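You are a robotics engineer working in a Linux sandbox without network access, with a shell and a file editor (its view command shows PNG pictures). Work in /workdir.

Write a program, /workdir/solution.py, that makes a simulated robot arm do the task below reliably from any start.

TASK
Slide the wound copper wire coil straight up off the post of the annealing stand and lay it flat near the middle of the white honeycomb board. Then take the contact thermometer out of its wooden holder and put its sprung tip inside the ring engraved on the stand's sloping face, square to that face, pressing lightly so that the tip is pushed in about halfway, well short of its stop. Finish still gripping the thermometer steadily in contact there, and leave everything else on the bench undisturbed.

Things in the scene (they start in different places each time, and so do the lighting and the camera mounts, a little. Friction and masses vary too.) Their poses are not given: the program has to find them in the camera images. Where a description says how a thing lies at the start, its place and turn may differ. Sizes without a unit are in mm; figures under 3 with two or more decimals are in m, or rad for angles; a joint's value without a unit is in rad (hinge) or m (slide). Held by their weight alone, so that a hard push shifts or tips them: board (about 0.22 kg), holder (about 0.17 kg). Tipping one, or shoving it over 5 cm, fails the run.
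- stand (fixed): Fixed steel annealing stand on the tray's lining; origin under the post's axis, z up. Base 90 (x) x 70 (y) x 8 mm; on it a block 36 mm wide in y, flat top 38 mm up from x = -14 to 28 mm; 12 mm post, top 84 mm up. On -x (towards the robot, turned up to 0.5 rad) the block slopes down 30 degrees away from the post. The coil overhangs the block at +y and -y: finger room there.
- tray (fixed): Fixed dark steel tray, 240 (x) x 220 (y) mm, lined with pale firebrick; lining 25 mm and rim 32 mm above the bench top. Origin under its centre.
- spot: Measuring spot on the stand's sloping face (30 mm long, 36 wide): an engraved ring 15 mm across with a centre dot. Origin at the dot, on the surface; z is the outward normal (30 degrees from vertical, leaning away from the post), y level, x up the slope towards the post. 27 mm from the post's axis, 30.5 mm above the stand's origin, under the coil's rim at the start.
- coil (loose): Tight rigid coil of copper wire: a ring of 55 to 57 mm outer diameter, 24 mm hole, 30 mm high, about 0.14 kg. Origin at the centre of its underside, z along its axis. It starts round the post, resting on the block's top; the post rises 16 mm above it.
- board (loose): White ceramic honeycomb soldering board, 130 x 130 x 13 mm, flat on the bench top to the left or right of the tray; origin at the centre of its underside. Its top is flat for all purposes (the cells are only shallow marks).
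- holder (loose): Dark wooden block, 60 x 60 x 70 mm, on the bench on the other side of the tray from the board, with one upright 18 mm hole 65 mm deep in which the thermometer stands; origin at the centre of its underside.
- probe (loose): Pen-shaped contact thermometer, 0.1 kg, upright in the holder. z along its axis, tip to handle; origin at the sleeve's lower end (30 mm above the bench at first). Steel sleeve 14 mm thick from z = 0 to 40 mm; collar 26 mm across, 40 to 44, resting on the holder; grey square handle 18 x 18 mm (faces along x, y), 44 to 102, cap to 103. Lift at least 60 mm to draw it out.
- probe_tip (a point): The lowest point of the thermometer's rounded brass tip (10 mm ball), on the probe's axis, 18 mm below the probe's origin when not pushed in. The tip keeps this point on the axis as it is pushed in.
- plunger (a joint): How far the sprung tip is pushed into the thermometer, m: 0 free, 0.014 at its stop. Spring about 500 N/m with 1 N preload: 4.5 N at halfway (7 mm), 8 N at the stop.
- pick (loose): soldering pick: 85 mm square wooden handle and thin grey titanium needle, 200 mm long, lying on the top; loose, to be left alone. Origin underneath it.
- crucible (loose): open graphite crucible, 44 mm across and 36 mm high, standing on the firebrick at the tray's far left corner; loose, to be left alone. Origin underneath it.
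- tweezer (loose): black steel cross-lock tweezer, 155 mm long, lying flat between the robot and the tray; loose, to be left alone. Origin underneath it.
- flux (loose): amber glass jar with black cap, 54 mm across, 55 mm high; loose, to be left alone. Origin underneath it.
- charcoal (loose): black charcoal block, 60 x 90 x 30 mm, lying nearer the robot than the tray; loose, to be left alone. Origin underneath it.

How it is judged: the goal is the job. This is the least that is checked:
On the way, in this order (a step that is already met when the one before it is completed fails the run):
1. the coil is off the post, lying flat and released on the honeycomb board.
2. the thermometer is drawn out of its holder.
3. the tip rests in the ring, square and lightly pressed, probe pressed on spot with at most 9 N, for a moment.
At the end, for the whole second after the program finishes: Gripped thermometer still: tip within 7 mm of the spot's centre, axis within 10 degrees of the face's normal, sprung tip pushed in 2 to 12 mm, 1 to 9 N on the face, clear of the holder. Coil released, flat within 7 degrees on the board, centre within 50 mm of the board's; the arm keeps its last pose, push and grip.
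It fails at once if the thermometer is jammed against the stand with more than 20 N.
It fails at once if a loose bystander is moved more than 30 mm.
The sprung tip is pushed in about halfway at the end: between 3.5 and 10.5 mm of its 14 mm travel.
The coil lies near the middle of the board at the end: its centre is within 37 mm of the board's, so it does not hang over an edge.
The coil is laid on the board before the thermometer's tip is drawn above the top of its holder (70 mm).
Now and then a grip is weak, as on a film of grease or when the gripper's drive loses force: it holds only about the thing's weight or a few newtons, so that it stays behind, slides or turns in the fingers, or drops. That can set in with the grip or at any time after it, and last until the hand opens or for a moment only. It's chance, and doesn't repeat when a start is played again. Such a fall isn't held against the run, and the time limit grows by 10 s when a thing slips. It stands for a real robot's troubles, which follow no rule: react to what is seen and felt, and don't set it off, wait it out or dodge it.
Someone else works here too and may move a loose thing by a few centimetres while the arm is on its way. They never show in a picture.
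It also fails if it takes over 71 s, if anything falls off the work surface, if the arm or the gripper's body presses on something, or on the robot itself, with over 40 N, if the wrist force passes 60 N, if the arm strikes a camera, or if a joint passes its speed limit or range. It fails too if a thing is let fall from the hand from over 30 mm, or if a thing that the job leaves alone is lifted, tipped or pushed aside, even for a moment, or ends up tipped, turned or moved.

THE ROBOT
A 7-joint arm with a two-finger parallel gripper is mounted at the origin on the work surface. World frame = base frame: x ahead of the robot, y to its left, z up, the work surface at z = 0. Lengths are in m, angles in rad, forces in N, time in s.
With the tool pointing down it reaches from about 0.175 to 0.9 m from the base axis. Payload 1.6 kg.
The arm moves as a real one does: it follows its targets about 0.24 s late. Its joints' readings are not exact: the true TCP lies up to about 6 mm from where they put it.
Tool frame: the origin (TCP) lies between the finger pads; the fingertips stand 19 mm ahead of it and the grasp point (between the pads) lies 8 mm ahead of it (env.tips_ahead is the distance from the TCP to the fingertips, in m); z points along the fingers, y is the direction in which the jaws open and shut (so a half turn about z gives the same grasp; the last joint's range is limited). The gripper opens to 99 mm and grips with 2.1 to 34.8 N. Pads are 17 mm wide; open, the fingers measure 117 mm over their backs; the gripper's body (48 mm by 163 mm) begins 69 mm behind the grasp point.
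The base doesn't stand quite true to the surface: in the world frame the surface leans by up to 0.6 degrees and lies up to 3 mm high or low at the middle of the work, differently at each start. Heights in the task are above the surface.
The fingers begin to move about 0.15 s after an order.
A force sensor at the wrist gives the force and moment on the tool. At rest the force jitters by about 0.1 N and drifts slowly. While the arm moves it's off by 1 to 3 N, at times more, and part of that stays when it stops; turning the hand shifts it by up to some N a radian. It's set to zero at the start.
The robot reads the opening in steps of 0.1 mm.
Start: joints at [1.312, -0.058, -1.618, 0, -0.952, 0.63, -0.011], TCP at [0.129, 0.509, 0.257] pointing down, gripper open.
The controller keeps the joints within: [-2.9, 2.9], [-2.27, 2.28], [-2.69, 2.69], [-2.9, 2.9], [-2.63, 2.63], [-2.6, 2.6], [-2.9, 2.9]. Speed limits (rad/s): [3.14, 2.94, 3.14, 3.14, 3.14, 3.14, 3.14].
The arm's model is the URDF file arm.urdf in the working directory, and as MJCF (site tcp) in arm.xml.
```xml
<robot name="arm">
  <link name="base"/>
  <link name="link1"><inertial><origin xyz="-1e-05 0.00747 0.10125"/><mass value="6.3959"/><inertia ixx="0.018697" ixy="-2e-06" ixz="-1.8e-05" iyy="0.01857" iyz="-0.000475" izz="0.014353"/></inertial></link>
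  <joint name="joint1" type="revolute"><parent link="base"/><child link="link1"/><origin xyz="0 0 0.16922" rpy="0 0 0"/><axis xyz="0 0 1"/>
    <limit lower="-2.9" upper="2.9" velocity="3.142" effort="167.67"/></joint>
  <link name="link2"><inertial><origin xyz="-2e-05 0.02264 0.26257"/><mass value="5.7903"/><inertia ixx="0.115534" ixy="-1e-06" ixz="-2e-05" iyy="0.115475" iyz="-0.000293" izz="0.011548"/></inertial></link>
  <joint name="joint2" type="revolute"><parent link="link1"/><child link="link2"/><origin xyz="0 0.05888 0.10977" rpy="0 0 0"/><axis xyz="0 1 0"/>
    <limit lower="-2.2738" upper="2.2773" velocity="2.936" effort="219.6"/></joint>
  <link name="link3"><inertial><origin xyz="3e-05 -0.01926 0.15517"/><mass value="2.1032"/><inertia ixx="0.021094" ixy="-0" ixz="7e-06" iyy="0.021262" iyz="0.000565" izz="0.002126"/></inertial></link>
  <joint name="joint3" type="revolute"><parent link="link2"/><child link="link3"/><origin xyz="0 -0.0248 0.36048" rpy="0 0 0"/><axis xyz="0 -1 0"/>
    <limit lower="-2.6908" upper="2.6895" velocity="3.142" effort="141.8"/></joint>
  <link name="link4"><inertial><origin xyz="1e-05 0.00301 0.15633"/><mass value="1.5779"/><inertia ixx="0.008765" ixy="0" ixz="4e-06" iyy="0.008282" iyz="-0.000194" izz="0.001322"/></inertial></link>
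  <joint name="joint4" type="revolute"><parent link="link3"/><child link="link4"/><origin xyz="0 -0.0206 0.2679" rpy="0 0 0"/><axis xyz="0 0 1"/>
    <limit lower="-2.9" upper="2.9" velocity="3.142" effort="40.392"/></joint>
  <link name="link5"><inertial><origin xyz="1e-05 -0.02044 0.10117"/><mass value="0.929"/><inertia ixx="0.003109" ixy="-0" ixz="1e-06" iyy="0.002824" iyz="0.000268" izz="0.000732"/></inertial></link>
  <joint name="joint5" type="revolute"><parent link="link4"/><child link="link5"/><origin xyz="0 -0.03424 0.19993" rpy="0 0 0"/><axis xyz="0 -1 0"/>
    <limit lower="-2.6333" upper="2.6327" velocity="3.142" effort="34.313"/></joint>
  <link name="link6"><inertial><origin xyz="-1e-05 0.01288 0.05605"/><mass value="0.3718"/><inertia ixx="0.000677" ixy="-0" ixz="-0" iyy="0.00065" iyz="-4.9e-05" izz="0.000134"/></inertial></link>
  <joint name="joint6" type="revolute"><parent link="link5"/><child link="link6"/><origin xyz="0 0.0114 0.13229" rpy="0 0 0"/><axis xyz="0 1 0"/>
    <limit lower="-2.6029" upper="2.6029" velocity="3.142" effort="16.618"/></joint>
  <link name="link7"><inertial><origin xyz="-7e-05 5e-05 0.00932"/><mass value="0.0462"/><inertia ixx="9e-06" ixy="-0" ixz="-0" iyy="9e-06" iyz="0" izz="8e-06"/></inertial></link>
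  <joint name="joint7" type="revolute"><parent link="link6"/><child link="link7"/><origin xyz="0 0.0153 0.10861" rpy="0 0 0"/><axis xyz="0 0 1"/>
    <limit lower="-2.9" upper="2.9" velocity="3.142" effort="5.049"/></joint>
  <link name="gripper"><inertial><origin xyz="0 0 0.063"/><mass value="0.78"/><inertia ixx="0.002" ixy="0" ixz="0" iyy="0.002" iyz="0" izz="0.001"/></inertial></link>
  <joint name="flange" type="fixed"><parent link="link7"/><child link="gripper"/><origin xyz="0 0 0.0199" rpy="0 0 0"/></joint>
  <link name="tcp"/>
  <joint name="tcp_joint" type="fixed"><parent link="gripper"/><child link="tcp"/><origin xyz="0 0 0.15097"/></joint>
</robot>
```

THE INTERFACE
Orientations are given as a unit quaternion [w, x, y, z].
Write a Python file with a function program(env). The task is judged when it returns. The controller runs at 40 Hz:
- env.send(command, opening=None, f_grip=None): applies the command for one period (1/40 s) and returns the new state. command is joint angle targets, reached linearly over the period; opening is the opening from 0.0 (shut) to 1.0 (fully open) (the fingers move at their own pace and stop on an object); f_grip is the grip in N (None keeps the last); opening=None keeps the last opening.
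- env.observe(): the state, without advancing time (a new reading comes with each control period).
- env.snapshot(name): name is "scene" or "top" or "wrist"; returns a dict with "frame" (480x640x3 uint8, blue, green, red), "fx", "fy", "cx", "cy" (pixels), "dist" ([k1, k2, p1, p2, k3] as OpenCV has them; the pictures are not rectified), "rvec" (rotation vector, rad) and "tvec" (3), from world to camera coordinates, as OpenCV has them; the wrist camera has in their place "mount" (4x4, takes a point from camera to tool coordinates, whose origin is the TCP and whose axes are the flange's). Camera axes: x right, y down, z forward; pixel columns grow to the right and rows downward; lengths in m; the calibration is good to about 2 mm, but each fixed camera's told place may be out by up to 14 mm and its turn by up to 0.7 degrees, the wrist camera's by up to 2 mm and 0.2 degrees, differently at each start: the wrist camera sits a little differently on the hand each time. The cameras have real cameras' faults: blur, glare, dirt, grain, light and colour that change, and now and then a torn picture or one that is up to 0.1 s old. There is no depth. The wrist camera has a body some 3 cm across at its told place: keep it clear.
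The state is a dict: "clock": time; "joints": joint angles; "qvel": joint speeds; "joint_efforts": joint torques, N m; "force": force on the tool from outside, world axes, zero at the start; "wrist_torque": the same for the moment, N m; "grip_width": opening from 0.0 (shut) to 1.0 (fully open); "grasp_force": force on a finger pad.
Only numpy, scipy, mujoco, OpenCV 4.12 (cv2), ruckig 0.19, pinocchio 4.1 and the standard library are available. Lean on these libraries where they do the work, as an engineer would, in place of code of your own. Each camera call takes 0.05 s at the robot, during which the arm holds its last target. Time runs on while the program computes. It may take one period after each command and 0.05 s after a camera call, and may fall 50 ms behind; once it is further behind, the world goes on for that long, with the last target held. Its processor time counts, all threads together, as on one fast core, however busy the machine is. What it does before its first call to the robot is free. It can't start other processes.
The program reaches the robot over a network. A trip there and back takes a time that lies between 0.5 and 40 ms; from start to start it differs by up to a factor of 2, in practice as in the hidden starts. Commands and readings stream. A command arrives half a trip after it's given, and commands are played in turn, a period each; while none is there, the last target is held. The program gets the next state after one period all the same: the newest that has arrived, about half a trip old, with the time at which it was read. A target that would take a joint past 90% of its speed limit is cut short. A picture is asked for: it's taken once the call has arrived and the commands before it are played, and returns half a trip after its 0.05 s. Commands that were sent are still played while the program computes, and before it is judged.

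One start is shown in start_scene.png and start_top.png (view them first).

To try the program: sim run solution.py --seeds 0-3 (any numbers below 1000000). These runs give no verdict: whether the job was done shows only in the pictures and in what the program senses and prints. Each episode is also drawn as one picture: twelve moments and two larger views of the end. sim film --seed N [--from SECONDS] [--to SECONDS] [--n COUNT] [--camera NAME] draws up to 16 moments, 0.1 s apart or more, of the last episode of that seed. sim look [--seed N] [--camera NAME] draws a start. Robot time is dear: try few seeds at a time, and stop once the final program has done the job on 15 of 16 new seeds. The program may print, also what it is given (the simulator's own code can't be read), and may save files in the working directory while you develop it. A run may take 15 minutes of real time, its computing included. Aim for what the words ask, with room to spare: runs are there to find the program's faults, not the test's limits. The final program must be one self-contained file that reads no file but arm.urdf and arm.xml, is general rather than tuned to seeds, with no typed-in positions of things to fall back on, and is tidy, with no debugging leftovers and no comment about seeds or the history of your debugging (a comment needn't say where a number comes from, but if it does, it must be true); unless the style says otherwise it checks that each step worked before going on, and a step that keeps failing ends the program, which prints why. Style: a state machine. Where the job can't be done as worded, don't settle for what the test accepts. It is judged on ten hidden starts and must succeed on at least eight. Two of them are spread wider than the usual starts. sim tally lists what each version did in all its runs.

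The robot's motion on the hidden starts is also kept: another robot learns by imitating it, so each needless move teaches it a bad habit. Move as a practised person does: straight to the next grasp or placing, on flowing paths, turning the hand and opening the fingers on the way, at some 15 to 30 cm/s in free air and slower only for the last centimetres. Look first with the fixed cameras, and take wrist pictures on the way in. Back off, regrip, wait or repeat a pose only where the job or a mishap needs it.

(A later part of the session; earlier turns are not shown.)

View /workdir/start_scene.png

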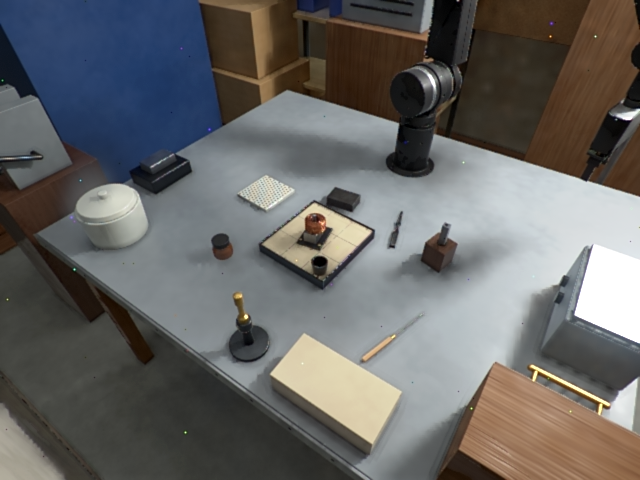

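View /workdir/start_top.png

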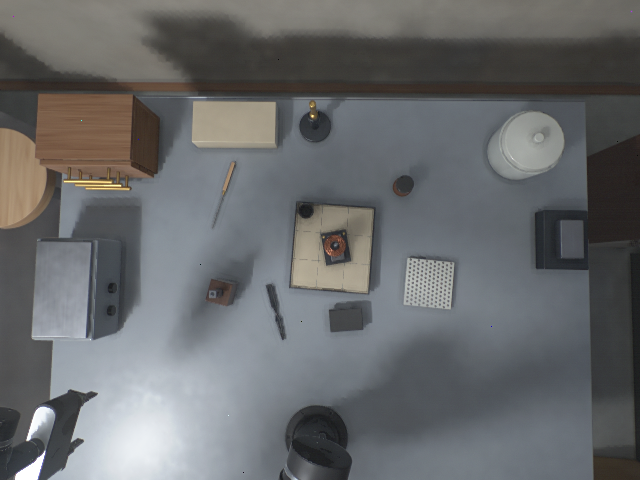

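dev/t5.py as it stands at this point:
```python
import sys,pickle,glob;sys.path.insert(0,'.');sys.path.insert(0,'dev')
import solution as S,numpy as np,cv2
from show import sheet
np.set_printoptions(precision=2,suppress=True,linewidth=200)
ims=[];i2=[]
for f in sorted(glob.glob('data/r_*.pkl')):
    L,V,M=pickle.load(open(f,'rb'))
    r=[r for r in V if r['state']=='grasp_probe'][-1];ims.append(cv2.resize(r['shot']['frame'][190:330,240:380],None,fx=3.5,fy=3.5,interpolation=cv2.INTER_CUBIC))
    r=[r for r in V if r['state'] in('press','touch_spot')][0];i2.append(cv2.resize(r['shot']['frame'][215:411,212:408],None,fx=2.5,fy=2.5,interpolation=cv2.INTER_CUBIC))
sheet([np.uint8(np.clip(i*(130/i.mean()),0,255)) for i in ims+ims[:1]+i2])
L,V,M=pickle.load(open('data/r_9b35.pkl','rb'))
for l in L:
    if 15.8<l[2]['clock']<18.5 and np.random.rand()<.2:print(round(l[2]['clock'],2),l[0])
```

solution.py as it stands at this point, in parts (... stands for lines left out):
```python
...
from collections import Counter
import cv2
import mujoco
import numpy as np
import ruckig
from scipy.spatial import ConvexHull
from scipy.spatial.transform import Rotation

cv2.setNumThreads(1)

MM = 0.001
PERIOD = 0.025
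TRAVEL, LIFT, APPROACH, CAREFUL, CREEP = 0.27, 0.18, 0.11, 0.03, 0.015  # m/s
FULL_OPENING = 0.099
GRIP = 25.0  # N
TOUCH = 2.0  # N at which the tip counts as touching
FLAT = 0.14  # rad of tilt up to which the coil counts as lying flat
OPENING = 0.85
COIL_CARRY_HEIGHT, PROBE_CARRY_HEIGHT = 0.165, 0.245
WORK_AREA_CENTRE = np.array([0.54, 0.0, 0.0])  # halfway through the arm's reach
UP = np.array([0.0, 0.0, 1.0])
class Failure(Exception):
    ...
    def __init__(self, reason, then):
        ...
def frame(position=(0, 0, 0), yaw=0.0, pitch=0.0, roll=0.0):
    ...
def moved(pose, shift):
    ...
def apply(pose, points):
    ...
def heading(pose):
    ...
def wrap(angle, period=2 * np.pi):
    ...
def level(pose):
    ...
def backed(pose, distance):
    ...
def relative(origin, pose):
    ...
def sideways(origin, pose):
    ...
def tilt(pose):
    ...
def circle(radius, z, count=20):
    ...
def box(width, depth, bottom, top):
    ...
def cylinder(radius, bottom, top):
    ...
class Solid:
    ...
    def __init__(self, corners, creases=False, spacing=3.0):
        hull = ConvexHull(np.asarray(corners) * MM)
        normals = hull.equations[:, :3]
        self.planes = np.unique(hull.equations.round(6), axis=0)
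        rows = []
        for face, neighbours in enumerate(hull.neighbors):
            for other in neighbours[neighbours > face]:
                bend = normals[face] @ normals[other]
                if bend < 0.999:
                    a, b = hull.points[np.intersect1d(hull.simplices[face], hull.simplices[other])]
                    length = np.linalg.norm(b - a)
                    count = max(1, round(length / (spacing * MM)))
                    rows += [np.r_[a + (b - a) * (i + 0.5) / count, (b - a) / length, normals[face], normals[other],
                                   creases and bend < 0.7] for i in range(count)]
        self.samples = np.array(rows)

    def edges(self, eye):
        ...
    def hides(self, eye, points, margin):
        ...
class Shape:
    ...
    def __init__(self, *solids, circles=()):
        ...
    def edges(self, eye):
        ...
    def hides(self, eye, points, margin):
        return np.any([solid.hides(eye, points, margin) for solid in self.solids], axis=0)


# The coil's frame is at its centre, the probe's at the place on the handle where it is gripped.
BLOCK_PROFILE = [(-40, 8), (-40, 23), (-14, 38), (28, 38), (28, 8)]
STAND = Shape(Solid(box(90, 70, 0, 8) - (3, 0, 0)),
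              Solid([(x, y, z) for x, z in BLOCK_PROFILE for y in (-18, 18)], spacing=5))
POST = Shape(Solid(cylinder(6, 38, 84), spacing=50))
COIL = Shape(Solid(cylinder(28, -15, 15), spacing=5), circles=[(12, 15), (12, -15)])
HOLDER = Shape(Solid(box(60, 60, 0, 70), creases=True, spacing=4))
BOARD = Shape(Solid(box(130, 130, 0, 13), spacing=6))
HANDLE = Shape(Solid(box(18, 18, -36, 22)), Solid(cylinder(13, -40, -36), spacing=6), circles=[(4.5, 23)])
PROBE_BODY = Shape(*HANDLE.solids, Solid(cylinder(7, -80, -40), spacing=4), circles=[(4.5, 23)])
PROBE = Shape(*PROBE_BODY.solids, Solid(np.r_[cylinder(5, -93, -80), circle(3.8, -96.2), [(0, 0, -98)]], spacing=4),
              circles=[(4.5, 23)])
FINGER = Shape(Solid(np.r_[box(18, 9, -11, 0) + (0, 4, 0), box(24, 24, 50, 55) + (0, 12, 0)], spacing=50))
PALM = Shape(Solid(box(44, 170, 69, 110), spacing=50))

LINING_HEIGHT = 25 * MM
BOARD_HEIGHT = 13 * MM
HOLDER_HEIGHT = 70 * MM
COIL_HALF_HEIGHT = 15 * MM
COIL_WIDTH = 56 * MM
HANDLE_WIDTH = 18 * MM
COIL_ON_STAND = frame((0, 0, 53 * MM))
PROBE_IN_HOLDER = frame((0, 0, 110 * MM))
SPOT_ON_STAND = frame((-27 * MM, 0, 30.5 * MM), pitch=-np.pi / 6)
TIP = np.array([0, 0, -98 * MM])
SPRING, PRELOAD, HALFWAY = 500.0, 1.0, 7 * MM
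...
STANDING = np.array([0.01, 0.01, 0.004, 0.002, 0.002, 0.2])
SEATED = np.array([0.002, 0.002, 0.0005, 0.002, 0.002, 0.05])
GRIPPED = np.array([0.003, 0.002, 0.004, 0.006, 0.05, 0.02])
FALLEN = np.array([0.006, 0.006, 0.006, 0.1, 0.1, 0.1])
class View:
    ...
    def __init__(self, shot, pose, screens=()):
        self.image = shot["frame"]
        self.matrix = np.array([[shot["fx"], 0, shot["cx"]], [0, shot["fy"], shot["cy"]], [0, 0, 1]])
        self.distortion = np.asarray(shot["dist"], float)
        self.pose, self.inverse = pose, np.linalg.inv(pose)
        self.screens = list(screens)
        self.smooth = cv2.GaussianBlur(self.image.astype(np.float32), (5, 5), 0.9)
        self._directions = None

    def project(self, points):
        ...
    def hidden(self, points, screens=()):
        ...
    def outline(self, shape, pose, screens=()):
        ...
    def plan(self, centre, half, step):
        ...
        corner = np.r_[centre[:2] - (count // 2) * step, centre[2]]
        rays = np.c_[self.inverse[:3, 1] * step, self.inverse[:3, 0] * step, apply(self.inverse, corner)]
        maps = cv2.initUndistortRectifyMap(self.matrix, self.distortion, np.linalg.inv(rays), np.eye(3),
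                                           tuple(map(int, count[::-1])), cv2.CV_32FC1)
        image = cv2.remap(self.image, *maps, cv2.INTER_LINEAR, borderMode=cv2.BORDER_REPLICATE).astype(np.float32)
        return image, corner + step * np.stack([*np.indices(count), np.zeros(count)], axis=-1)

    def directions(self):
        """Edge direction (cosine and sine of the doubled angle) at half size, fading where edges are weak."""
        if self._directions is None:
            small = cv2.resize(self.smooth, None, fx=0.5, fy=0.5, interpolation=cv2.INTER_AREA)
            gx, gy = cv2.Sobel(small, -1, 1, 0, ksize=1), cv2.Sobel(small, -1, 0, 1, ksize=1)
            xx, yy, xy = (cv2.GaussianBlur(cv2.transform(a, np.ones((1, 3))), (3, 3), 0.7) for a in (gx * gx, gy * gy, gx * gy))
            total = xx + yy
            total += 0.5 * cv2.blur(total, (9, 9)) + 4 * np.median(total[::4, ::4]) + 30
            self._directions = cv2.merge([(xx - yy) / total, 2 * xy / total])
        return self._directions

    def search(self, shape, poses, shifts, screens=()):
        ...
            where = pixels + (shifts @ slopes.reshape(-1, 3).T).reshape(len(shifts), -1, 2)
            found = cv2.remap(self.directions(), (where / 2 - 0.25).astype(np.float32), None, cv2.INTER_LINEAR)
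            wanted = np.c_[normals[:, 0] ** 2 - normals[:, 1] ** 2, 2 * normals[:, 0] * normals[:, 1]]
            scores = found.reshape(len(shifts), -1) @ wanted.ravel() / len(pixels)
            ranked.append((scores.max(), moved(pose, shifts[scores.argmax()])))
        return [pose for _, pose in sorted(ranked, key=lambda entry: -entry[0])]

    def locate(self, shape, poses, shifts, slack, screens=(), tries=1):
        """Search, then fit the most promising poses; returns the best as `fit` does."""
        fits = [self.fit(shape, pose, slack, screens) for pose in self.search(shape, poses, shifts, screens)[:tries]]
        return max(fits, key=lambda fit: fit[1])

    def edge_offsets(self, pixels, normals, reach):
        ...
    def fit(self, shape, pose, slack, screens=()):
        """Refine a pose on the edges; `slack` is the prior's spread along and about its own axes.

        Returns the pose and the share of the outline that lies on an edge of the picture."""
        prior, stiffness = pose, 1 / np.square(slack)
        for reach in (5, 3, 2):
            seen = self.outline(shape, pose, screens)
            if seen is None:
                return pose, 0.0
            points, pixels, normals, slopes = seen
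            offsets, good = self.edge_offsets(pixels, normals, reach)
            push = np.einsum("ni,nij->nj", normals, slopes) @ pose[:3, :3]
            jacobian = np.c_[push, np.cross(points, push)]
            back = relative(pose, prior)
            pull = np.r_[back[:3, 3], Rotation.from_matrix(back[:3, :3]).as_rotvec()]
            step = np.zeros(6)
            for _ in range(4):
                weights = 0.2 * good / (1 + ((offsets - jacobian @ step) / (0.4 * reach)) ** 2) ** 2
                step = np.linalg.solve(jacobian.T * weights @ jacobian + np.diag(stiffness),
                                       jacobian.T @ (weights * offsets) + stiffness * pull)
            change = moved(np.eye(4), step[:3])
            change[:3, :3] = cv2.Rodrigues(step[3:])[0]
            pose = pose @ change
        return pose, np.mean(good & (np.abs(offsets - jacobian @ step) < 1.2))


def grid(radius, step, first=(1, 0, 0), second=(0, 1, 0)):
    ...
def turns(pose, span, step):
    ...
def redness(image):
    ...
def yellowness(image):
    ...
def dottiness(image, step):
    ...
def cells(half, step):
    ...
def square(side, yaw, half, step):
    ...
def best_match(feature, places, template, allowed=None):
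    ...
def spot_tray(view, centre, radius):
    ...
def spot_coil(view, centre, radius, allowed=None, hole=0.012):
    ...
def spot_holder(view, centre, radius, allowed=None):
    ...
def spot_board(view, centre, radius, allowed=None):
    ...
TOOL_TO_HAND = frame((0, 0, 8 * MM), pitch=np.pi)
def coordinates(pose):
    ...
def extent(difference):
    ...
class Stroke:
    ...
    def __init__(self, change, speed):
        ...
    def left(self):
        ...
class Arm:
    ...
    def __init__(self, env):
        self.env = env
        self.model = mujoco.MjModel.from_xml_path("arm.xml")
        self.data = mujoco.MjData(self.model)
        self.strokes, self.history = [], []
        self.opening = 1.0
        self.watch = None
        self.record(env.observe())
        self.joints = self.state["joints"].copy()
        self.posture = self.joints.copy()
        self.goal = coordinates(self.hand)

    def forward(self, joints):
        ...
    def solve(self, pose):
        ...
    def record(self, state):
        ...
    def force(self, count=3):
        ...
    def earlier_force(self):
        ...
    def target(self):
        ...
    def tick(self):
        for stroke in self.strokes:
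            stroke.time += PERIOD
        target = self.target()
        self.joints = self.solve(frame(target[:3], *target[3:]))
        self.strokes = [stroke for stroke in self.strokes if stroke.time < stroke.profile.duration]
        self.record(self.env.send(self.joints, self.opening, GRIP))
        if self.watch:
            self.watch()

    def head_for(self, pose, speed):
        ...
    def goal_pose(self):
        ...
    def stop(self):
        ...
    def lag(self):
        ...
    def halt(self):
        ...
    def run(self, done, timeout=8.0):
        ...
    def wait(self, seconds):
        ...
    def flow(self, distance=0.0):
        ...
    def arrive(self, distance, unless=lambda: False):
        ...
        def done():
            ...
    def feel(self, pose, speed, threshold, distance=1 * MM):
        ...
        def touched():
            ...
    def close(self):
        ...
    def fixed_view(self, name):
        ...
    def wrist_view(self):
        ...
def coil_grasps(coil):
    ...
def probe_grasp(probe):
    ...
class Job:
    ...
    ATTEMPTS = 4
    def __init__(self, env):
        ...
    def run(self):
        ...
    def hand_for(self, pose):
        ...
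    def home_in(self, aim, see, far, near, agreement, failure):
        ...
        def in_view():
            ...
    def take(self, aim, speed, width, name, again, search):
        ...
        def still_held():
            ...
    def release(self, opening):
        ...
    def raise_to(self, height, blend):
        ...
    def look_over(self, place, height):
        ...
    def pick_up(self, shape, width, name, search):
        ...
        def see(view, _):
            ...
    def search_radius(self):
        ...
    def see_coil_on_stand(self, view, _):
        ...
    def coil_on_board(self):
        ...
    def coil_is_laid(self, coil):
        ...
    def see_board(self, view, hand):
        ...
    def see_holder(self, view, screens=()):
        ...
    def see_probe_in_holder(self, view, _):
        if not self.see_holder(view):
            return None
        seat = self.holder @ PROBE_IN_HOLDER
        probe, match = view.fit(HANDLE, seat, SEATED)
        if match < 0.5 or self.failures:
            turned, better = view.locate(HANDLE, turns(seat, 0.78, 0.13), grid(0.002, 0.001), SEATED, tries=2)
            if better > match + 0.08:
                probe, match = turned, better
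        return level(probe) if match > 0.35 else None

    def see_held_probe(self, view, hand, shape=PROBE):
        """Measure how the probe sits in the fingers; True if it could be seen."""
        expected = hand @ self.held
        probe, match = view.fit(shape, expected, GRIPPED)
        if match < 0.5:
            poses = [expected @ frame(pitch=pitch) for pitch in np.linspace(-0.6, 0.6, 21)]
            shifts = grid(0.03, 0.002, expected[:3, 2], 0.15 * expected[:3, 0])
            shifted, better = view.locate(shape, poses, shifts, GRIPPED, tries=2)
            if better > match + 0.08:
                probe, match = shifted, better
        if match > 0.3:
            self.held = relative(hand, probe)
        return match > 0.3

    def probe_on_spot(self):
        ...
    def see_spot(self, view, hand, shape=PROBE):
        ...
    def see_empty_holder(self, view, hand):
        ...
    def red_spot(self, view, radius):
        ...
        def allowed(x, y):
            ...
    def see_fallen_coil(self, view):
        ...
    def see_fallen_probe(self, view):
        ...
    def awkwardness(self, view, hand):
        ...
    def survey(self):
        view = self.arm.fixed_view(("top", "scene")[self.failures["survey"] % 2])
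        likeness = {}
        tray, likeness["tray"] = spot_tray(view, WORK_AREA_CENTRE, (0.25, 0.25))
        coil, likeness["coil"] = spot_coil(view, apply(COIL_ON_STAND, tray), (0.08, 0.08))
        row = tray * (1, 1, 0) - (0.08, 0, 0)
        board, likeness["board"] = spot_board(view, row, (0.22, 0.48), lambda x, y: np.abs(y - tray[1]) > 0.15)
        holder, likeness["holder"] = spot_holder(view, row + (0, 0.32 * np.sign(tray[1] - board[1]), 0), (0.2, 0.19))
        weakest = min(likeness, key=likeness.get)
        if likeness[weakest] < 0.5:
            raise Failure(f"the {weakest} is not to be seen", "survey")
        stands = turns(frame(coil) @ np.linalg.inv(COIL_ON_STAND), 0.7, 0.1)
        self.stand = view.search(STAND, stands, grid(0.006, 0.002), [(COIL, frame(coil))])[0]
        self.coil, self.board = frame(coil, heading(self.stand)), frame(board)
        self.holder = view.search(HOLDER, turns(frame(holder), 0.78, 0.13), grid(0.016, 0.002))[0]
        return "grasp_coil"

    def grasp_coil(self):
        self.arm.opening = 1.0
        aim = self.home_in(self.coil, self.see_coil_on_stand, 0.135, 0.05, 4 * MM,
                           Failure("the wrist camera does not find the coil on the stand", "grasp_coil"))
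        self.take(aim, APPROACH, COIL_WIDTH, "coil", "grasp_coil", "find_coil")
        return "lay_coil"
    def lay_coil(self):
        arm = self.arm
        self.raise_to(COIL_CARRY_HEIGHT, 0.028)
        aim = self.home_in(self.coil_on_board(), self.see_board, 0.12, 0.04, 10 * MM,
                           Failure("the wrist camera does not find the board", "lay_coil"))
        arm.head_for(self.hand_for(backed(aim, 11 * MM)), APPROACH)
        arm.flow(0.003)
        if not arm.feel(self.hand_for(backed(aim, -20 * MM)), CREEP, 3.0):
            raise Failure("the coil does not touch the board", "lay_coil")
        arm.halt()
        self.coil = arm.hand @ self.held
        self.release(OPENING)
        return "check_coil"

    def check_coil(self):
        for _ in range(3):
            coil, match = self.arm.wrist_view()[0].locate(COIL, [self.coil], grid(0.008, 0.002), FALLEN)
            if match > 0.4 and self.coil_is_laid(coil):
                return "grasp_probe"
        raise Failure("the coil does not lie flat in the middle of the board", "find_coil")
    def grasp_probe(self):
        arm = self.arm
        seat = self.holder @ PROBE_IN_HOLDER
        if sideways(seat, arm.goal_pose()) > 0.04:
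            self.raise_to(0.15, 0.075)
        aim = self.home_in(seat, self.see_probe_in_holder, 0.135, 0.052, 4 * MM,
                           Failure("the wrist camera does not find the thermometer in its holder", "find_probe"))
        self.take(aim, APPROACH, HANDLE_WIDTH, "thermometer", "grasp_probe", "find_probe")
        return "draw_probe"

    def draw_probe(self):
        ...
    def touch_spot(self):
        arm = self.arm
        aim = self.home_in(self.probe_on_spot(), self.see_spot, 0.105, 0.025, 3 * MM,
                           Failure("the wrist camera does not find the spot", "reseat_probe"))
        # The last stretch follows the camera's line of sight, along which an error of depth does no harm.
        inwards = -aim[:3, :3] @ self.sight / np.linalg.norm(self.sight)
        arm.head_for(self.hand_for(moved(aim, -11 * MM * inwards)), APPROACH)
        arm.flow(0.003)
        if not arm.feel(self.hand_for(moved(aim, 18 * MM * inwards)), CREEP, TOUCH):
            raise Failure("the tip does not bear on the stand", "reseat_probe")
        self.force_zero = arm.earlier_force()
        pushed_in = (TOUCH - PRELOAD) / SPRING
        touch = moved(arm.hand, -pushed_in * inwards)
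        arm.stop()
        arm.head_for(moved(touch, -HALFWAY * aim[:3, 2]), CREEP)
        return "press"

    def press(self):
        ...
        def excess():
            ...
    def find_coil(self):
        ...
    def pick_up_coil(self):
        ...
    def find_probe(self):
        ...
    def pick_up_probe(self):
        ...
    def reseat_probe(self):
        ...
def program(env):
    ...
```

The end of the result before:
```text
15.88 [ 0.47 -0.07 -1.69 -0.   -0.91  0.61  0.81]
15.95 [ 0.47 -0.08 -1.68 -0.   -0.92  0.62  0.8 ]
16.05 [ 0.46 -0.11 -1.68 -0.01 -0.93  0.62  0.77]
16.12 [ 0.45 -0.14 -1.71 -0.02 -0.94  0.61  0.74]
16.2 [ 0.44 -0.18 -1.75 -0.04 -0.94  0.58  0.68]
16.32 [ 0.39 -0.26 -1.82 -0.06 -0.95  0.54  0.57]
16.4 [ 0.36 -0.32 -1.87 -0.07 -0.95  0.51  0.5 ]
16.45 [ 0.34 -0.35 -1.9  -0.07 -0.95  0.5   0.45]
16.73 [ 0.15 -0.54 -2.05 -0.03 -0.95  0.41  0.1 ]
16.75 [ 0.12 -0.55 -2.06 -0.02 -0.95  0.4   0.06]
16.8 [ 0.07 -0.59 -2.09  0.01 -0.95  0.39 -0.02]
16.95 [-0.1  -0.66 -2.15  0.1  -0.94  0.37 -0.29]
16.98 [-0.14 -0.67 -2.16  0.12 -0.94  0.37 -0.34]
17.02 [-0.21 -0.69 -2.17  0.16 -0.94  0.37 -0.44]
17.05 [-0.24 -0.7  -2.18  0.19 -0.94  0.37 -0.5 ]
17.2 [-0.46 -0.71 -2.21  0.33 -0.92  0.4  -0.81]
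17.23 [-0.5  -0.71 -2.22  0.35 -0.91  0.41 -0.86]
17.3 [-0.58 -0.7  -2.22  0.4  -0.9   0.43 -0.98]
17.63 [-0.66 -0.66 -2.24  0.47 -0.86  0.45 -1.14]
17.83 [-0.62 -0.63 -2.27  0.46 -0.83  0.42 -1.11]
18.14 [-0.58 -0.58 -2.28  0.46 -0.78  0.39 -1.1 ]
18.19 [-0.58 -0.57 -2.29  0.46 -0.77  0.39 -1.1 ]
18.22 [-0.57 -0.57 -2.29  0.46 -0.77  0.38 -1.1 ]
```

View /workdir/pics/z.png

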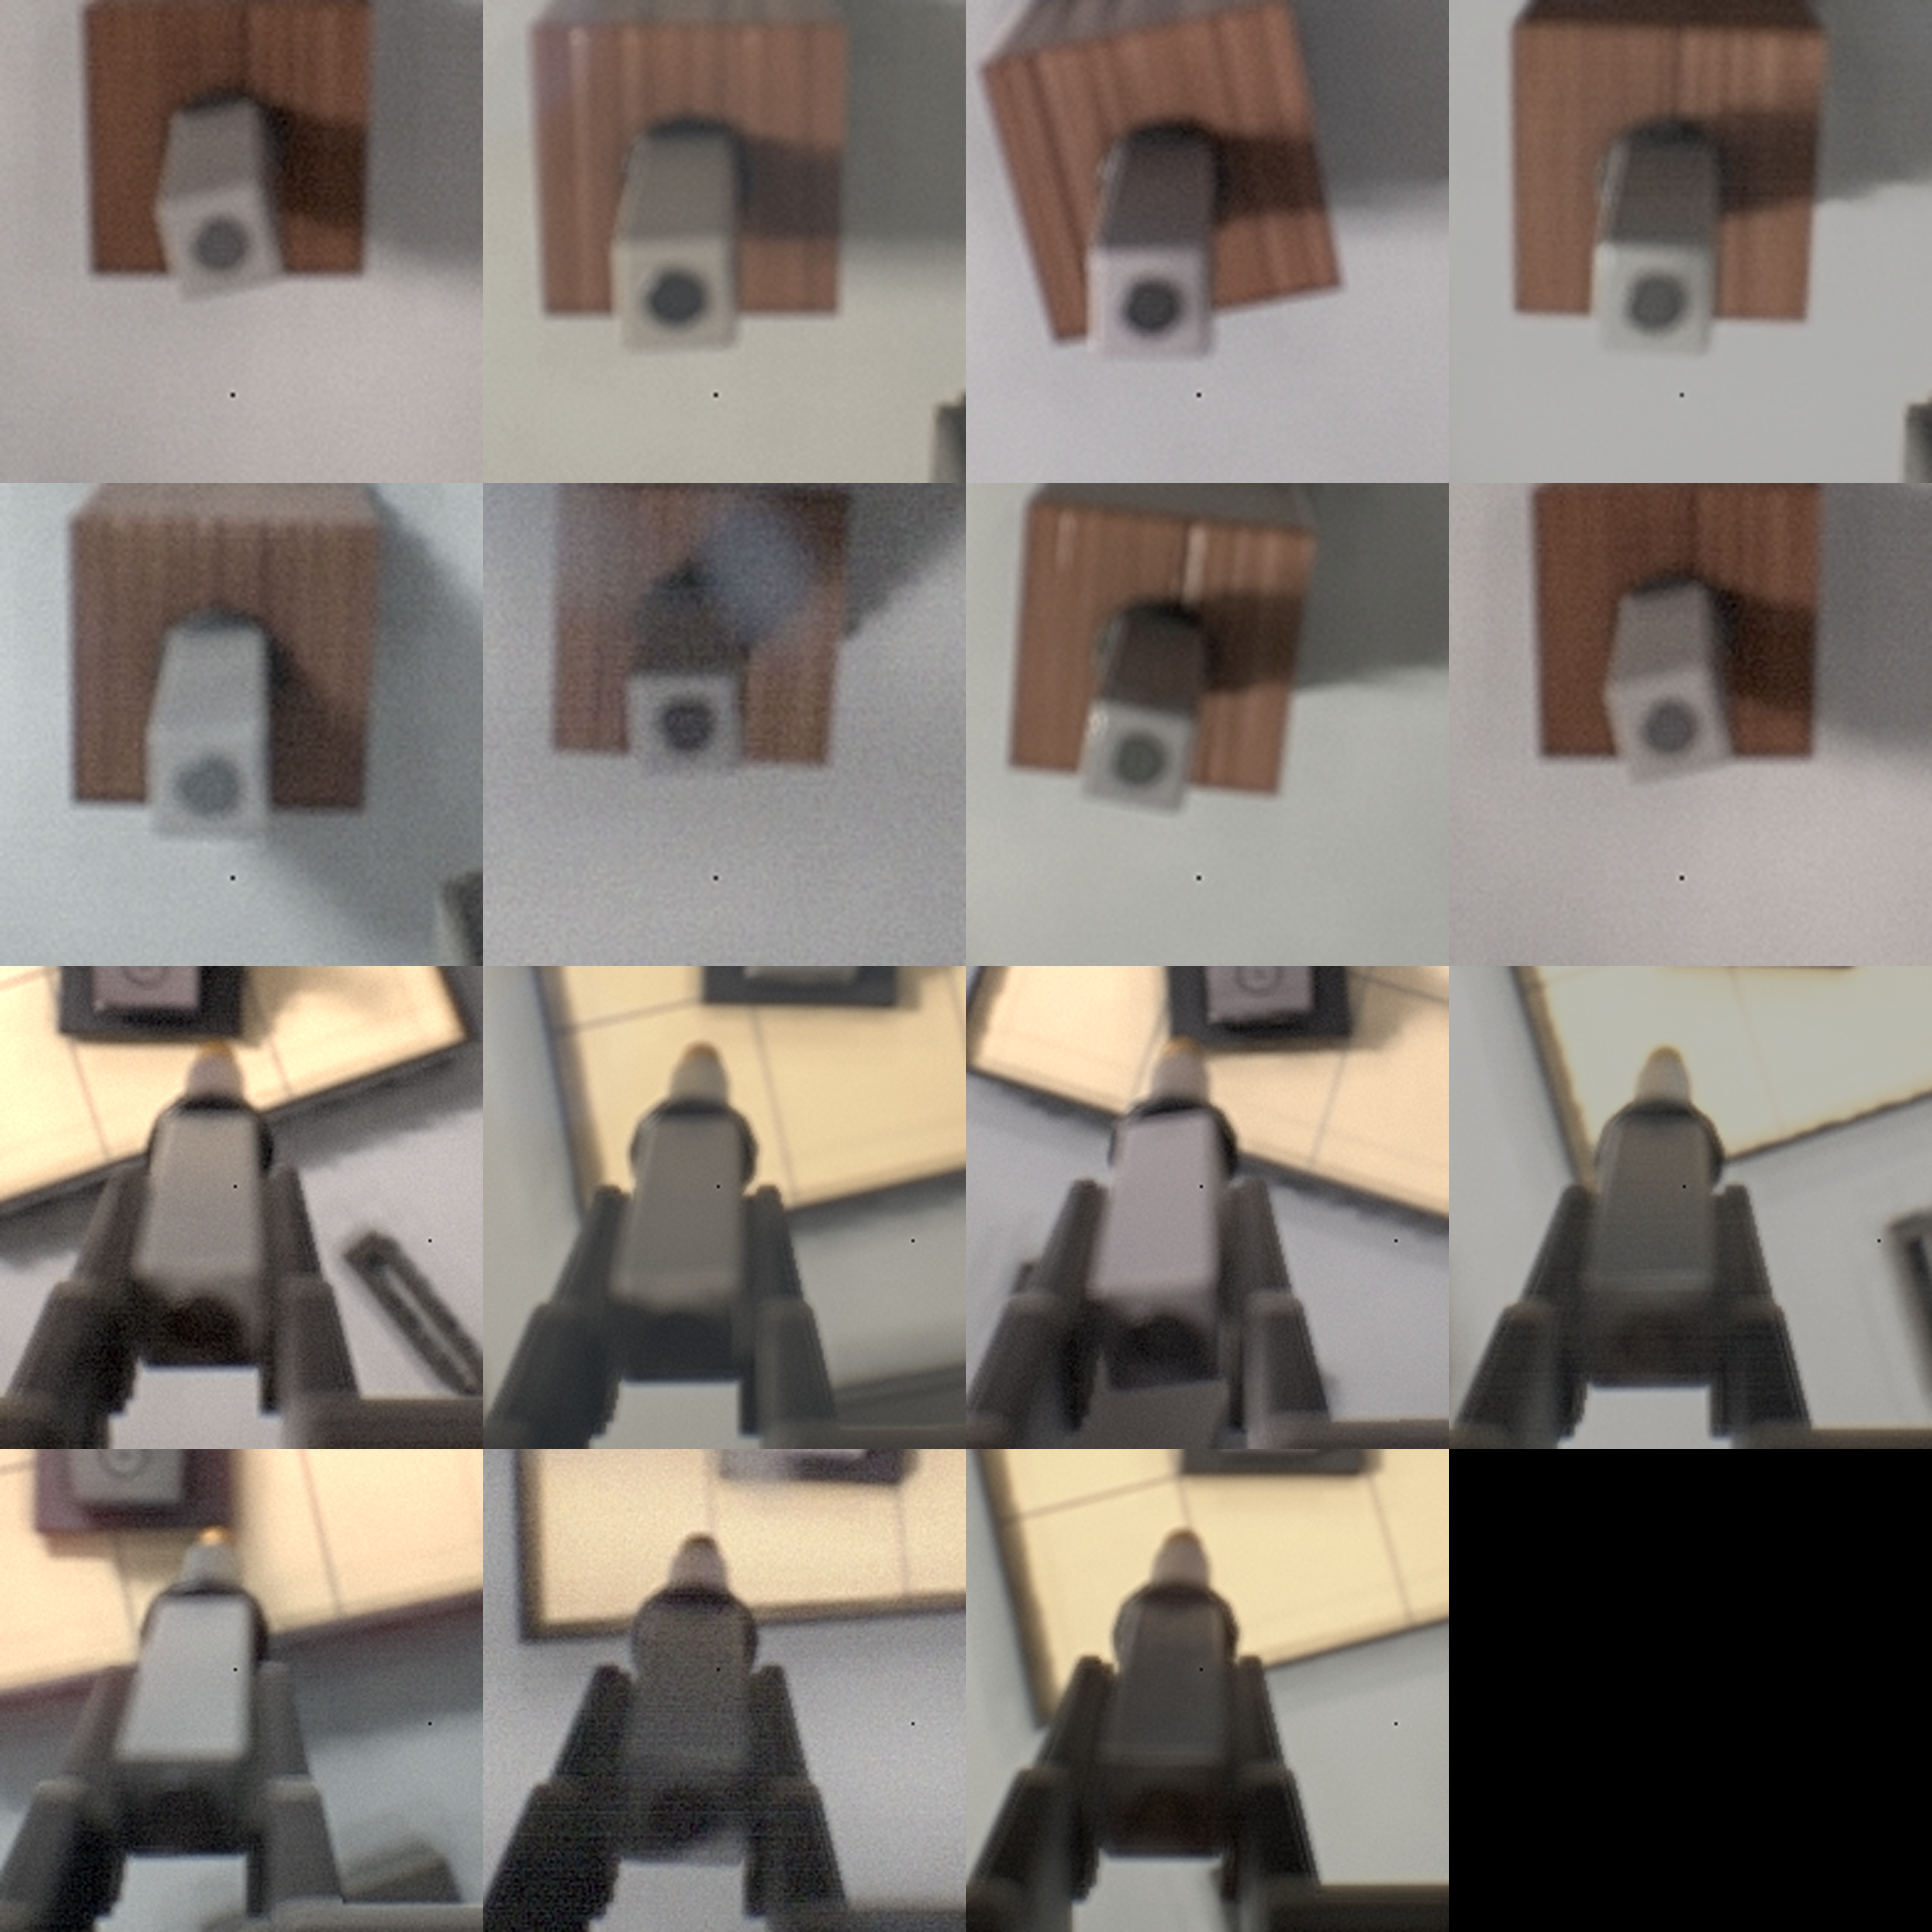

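```bash
cd /workdir; python - <<'E'
s=open('solution.py').read()
def rep(a,b):
    global s
    assert s.count(a)>=1,a
    s=s.replace(a,b)
a=s.index("    def directions(");b=s.index("    def locate(")
s=s[:a]+'''    def directions(self, corner, size, shrink):
        """Edge directions (cosine and sine of the doubled angle) in a window, fading where edges are weak."""
        window = self.smooth[corner[1]:corner[1] + size[1] * shrink, corner[0]:corner[0] + size[0] * shrink]
        window = cv2.resize(window, tuple(map(int, size)), interpolation=cv2.INTER_AREA)
        gx, gy = cv2.Sobel(window, -1, 1, 0, ksize=1), cv2.Sobel(window, -1, 0, 1, ksize=1)
        xx, yy, xy = (cv2.GaussianBlur(cv2.transform(product, np.ones((1, 3))), (3, 3), 0.7)
                      for product in (gx * gx, gy * gy, gx * gy))
        total = xx + yy
        total += 0.5 * cv2.blur(total, (9, 9)) + 4 * np.percentile(total[::3, ::3], 30) + 8 * shrink ** 2
        return cv2.merge([(xx - yy) / total, 2 * xy / total])

    def search(self, shape, poses, shifts, screens=(), shrink=2):
        """Each pose at the shift where the shape's edges match best, in order of merit."""
        outlines = [(pose, self.outline(shape, pose, screens)) for pose in poses]
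        outlines = [(pose, *(a[::1 + len(a) // 90] for a in seen[1:])) for pose, seen in outlines if seen]
        if not outlines:
            return poses
        _, pixels, _, slopes = outlines[0]
        margin = np.abs(slopes[::8] @ shifts.T).max() + 20
        pixels = np.vstack([entry[1] for entry in outlines])
        limits = np.array(self.image.shape[1::-1])
        corner = np.clip(pixels.min(axis=0) - margin, 0, limits - 20).astype(int)
        size = (np.clip(pixels.max(axis=0) + margin, corner + 20, limits) - corner).astype(int) // shrink
        directions = self.directions(corner, size, shrink)
        ranked = []
        for pose, pixels, normals, slopes in outlines:
            where = (np.float32(shifts) @ np.float32(slopes.reshape(-1, 3).T / shrink)).reshape(len(shifts), -1, 2)
            where += (pixels - corner + 0.5) / shrink - 0.5
            wanted = np.c_[normals[:, 0] ** 2 - normals[:, 1] ** 2, 2 * normals[:, 0] * normals[:, 1]]
            found = cv2.remap(directions, where, None, cv2.INTER_LINEAR).reshape(len(shifts), -1)
            scores = found @ np.float32(wanted.ravel()) / max(len(pixels), 40)
            ranked.append((scores.max(), moved(pose, shifts[scores.argmax()])))
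        return [pose for _, pose in sorted(ranked, key=lambda entry: -entry[0])]

'''+s[b:]
rep("        self._directions = None\n","")
rep("slack, screens=(), tries=1):","slack, screens=(), tries=1, shrink=2):")
rep("        fits = [self.fit(shape, pose, slack, screens) for pose in self.search(shape, poses, shifts, screens)[:tries]]\n        return max(fits, key=lambda fit: fit[1])",
"        promising = self.search(shape, poses, shifts, screens, shrink)[:tries]\n        return max((self.fit(shape, pose, slack, screens) for pose in promising), key=lambda fit: fit[1])")
rep("        return pose, np.mean(good & (np.abs(offsets - jacobian @ step) < 1.2))","        tolerance = 0.6 + 0.45 * MM * np.linalg.norm(push, axis=1)\n        return pose, np.mean(good & (np.abs(offsets - jacobian @ step) < tolerance))")
rep("Solid(box(18, 18, -36, 22)),","Solid(box(18, 18, -36, 22), creases=True),")
rep("(0, 4, 0), box(24, 24, 50, 55) + (0, 12, 0)","(0, 6.5, 0), box(24, 24, 50, 55) + (0, 14, 0)")
rep("                    count = max(1, round(length / (spacing * MM)))","                    count = max(1, round(length / (spacing * MM)))")
a=s.index("        seat = self.holder @ PROBE_IN_HOLDER\n        probe, match = view.fit");b=s.index("    def see_held_probe")
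s=s[:a]+'''        seat = apply(self.holder, PROBE_IN_HOLDER[:3, 3])
        poses = turns(frame(seat, np.clip(heading(self.arm.goal_pose()), -0.3, 0.3)), 0.75, 0.11)
        probe, match = view.locate(HANDLE, poses, grid(0.003, 0.00075), SEATED, shrink=1)
        return level(probe) if match > 0.35 else None

'''+s[b:]
rep('''        for stroke in self.strokes:
            stroke.time += PERIOD
        target = self.target()
        self.joints = self.solve(frame(target[:3], *target[3:]))
''','''        for stroke in self.strokes:
            stroke.time += self.pace * PERIOD
        target = self.target()
        joints = self.solve(frame(target[:3], *target[3:]))
        fastest = np.abs(joints - self.joints).max() / PERIOD
        self.pace = np.clip(self.pace * min(JOINT_SPEED / max(fastest, 1e-6), 1.05), 0.2, 1)
        self.joints = joints
''')
rep("        self.watch = None\n        self.record","        self.pace = 1.0  # below one while a joint would otherwise turn too fast\n        self.watch = None  # called every period; may raise Failure\n        self.record")
rep("FULL_OPENING = 0.099","JOINT_SPEED = 1.4  # rad/s\nFULL_OPENING = 0.099")
rep("self.see_spot, 0.105, 0.025","self.see_spot, 0.095, 0.022")
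open('solution.py','w').write(s)
E
cat > dev/t6.py <<'E'
import sys,pickle,glob,time;sys.path.insert(0,'.');sys.path.insert(0,'dev')
import solution as S,numpy as np,cv2
from solution import *
np.set_printoptions(precision=2,suppress=True,linewidth=200)
R=[(f[7:11],r) for f in sorted(glob.glob('data/r_*.pkl')) for r in pickle.load(open(f,'rb'))[1]]
def view(r):return View(r['shot'],r['pose'],[(getattr(S,a),b) for a,b in r['screens']])
for t,r in R:
    for n,p0,p,q,sc in r['fits']:
        if n=='HOLDER':
            v=view(r);t0=time.process_time();seat=apply(p,PROBE_IN_HOLDER[:3,3])
            pr,m=v.locate(HANDLE,turns(frame(seat),.75,.11),grid(.003,.00075),SEATED,shrink=1)
            print(t,round(np.degrees(heading(p))),round(np.degrees(heading(pr))),(pr[:3,3]-seat)*1000,round(m,2),round(time.process_time()-t0,3))
C=[(view(r),r['fits'][0][2],r['state']) for t,r in R if r['fits'] and r['fits'][0][0]=='COIL']
for ch,rh,zh in[(0,12,15),(1,12,15),(1.5,12.5,15),(1.5,12,14),(2,12,14),(2.5,12,14),(2,12.5,14),(1,12,14)]:
    sh=Shape(Solid(np.r_[cylinder(28,-15+ch,15-ch),cylinder(28-ch,-15,15)],spacing=5),circles=[(rh,zh),(rh,-zh)])
    if zh<15: sh.marks[:,2]*=15/zh if False else 1
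    o=[(v.fit(sh,p,STANDING),p,st) for v,p,st in C]
    print(ch,rh,zh,[(k,round(np.mean([a[1] for a,p,st in o if st==k]),2),round(np.mean([a[0][2,3]-p[2,3] for a,p,st in o if st==k])*1000,1)) for k in('grasp_coil','lay_coil','check_coil')])
E
python dev/t6.py
cat > dev/t7.py <<'E'
import sys,pickle;sys.path.insert(0,'.')
from solution import *
import itertools
np.set_printoptions(precision=2,suppress=True,linewidth=200)
st=pickle.load(open('data/peek0.pkl','rb'))['state']
class E:
    def __init__(s):s.Q=[]
    def observe(s):return st
    def send(s,q,o,f):s.Q.append(q.copy());return dict(st,joints=q.copy())
for x,y,yaw,hy in[(.45,-.12,.6,.3),(.45,.12,-.6,-.3),(.45,-.12,-.6,.3),(.45,0,0,.35),(.5,0,.5,.3),(.72,.12,.6,-.4),(.72,-.12,.6,.4),(.41,0,0,.3)]:
    e=E();a=Arm(e);s=frame((x,y,.025),yaw);sp=s@SPOT_ON_STAND@frame(-TIP)
    for p in(s@frame((0,0,.053)),frame((.42,hy,.11)),frame((.42,hy,.245)),backed(sp,.095),sp):a.head_for(p,TRAVEL);a.flow()
    Q=np.array(e.Q);print(x,y,yaw,'err',round(extent(a.lag())*1000,2),Q[-1],'max',np.abs(Q).max(0),(np.abs(np.diff(Q,axis=0)).max()/.025).round(2))
E
python dev/t7.py
```

```text
185b -20 -7 [0.76 0.91 0.01] 0.77 0.018
185b -21 -7 [ 0.56 -0.08 -0.01] 0.68 0.016
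1c4d -1 6 [-0.66  0.76  0.03] 0.68 0.015
1c4d -1 0 [-0.58  0.93  0.  ] 0.72 0.015
9b35 0 -24 [-0.62  2.2   0.01] 0.56 0.015
9b35 3 -12 [-0.37  0.46  0.  ] 0.63 0.016
d2d5 -3 -25 [-0.24  0.79  0.  ] 0.48 0.011
d2d5 -4 -12 [-0.64 -0.15  0.01] 0.63 0.015
dbaa -19 -13 [1.13 0.8  0.01] 0.69 0.015
dbaa -19 -14 [0.69 0.42 0.  ] 0.71 0.015
e037 -5 0 [-0.06 -0.38  0.01] 0.55 0.015
e037 -6 12 [ 0.68  0.13 -0.  ] 0.49 0.016
f66b -17 -31 [ 1.54 -0.06  0.01] 0.62 0.016
f66b -17 -31 [ 0.51  0.52 -0.01] 0.58 0.014
0 12 15 [('grasp_coil', np.float64(0.62), np.float64(0.2)), ('lay_coil', np.float64(0.69), np.float64(-1.1)), ('check_coil', np.float64(0.69), np.float64(-0.4))]
1 12 15 [('grasp_coil', np.float64(0.64), np.float64(0.8)), ('lay_coil', np.float64(0.72), np.float64(0.0)), ('check_coil', np.float64(0.69), np.float64(0.6))]
1.5 12.5 15 [('grasp_coil', np.float64(0.68), np.float64(1.1)), ('lay_coil', np.float64(0.71), np.float64(1.0)), ('check_coil', np.float64(0.62), np.float64(0.7))]
1.5 12 14 [('grasp_coil', np.float64(0.69), np.float64(1.0)), ('lay_coil', np.float64(0.79), np.float64(0.6)), ('check_coil', np.float64(0.69), np.float64(0.9))]
2 12 14 [('grasp_coil', np.float64(0.69), np.float64(1.3)), ('lay_coil', np.float64(0.77), np.float64(1.2)), ('check_coil', np.float64(0.68), np.float64(1.3))]
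2.5 12 14 [('grasp_coil', np.float64(0.69), np.float64(1.3)), ('lay_coil', np.float64(0.75), np.float64(1.4)), ('check_coil', np.float64(0.65), np.float64(1.5))]
2 12.5 14 [('grasp_coil', np.float64(0.69), np.float64(1.3)), ('lay_coil', np.float64(0.77), np.float64(1.2)), ('check_coil', np.float64(0.68), np.float64(1.3))]
1 12 14 [('grasp_coil', np.float64(0.7), np.float64(0.8)), ('lay_coil', np.float64(0.78), np.float64(0.1)), ('check_coil', np.float64(0.7), np.float64(0.8))]
0.45 -0.12 0.6 err 0.0 [-0.89 -0.48 -2.28  0.54 -0.82  0.52 -1.62] max [1.31 0.82 2.28 0.54 1.03 0.67 1.64] 1.44
0.45 0.12 -0.6 err 0.0 [ 0.85 -0.47 -2.29 -0.54 -0.8   0.5   1.59] max [1.31 0.82 2.29 0.54 1.01 0.66 1.61] 1.44
0.45 -0.12 -0.6 err 0.0 [ 0.12 -0.93 -2.53 -0.37 -0.81  0.35  0.8 ] max [1.31 1.07 2.53 0.41 1.06 0.66 0.88] 0.76
0.45 0 0 err 8.63 [-0.03 -1.18 -2.61  0.02 -0.85  0.33 -0.04] max [1.31 1.31 2.61 0.16 1.13 0.67 0.68] 1.2
0.5 0 0.5 err 0.0 [-0.48 -0.67 -2.4   0.47 -0.75  0.39 -1.12] max [1.31 0.84 2.4  0.48 0.99 0.65 1.15] 1.45
0.72 0.12 0.6 err 0.0 [-0.08  0.04 -1.85  0.42 -0.63  0.25 -0.89] max [1.31 0.59 1.86 0.42 0.96 0.63 0.89] 0.54
0.72 -0.12 0.6 err 0.0 [-0.51  0.19 -1.68  0.53 -0.7   0.38 -1.32] max [1.31 0.58 1.91 0.53 0.98 0.64 1.32] 1.1
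0.41 0 0 err 35.53 [-0.05 -1.38 -2.61  0.02 -1.06  0.28 -0.04] max [1.31 1.51 2.61 0.15 1.24 0.67 0.61] 1.35
```

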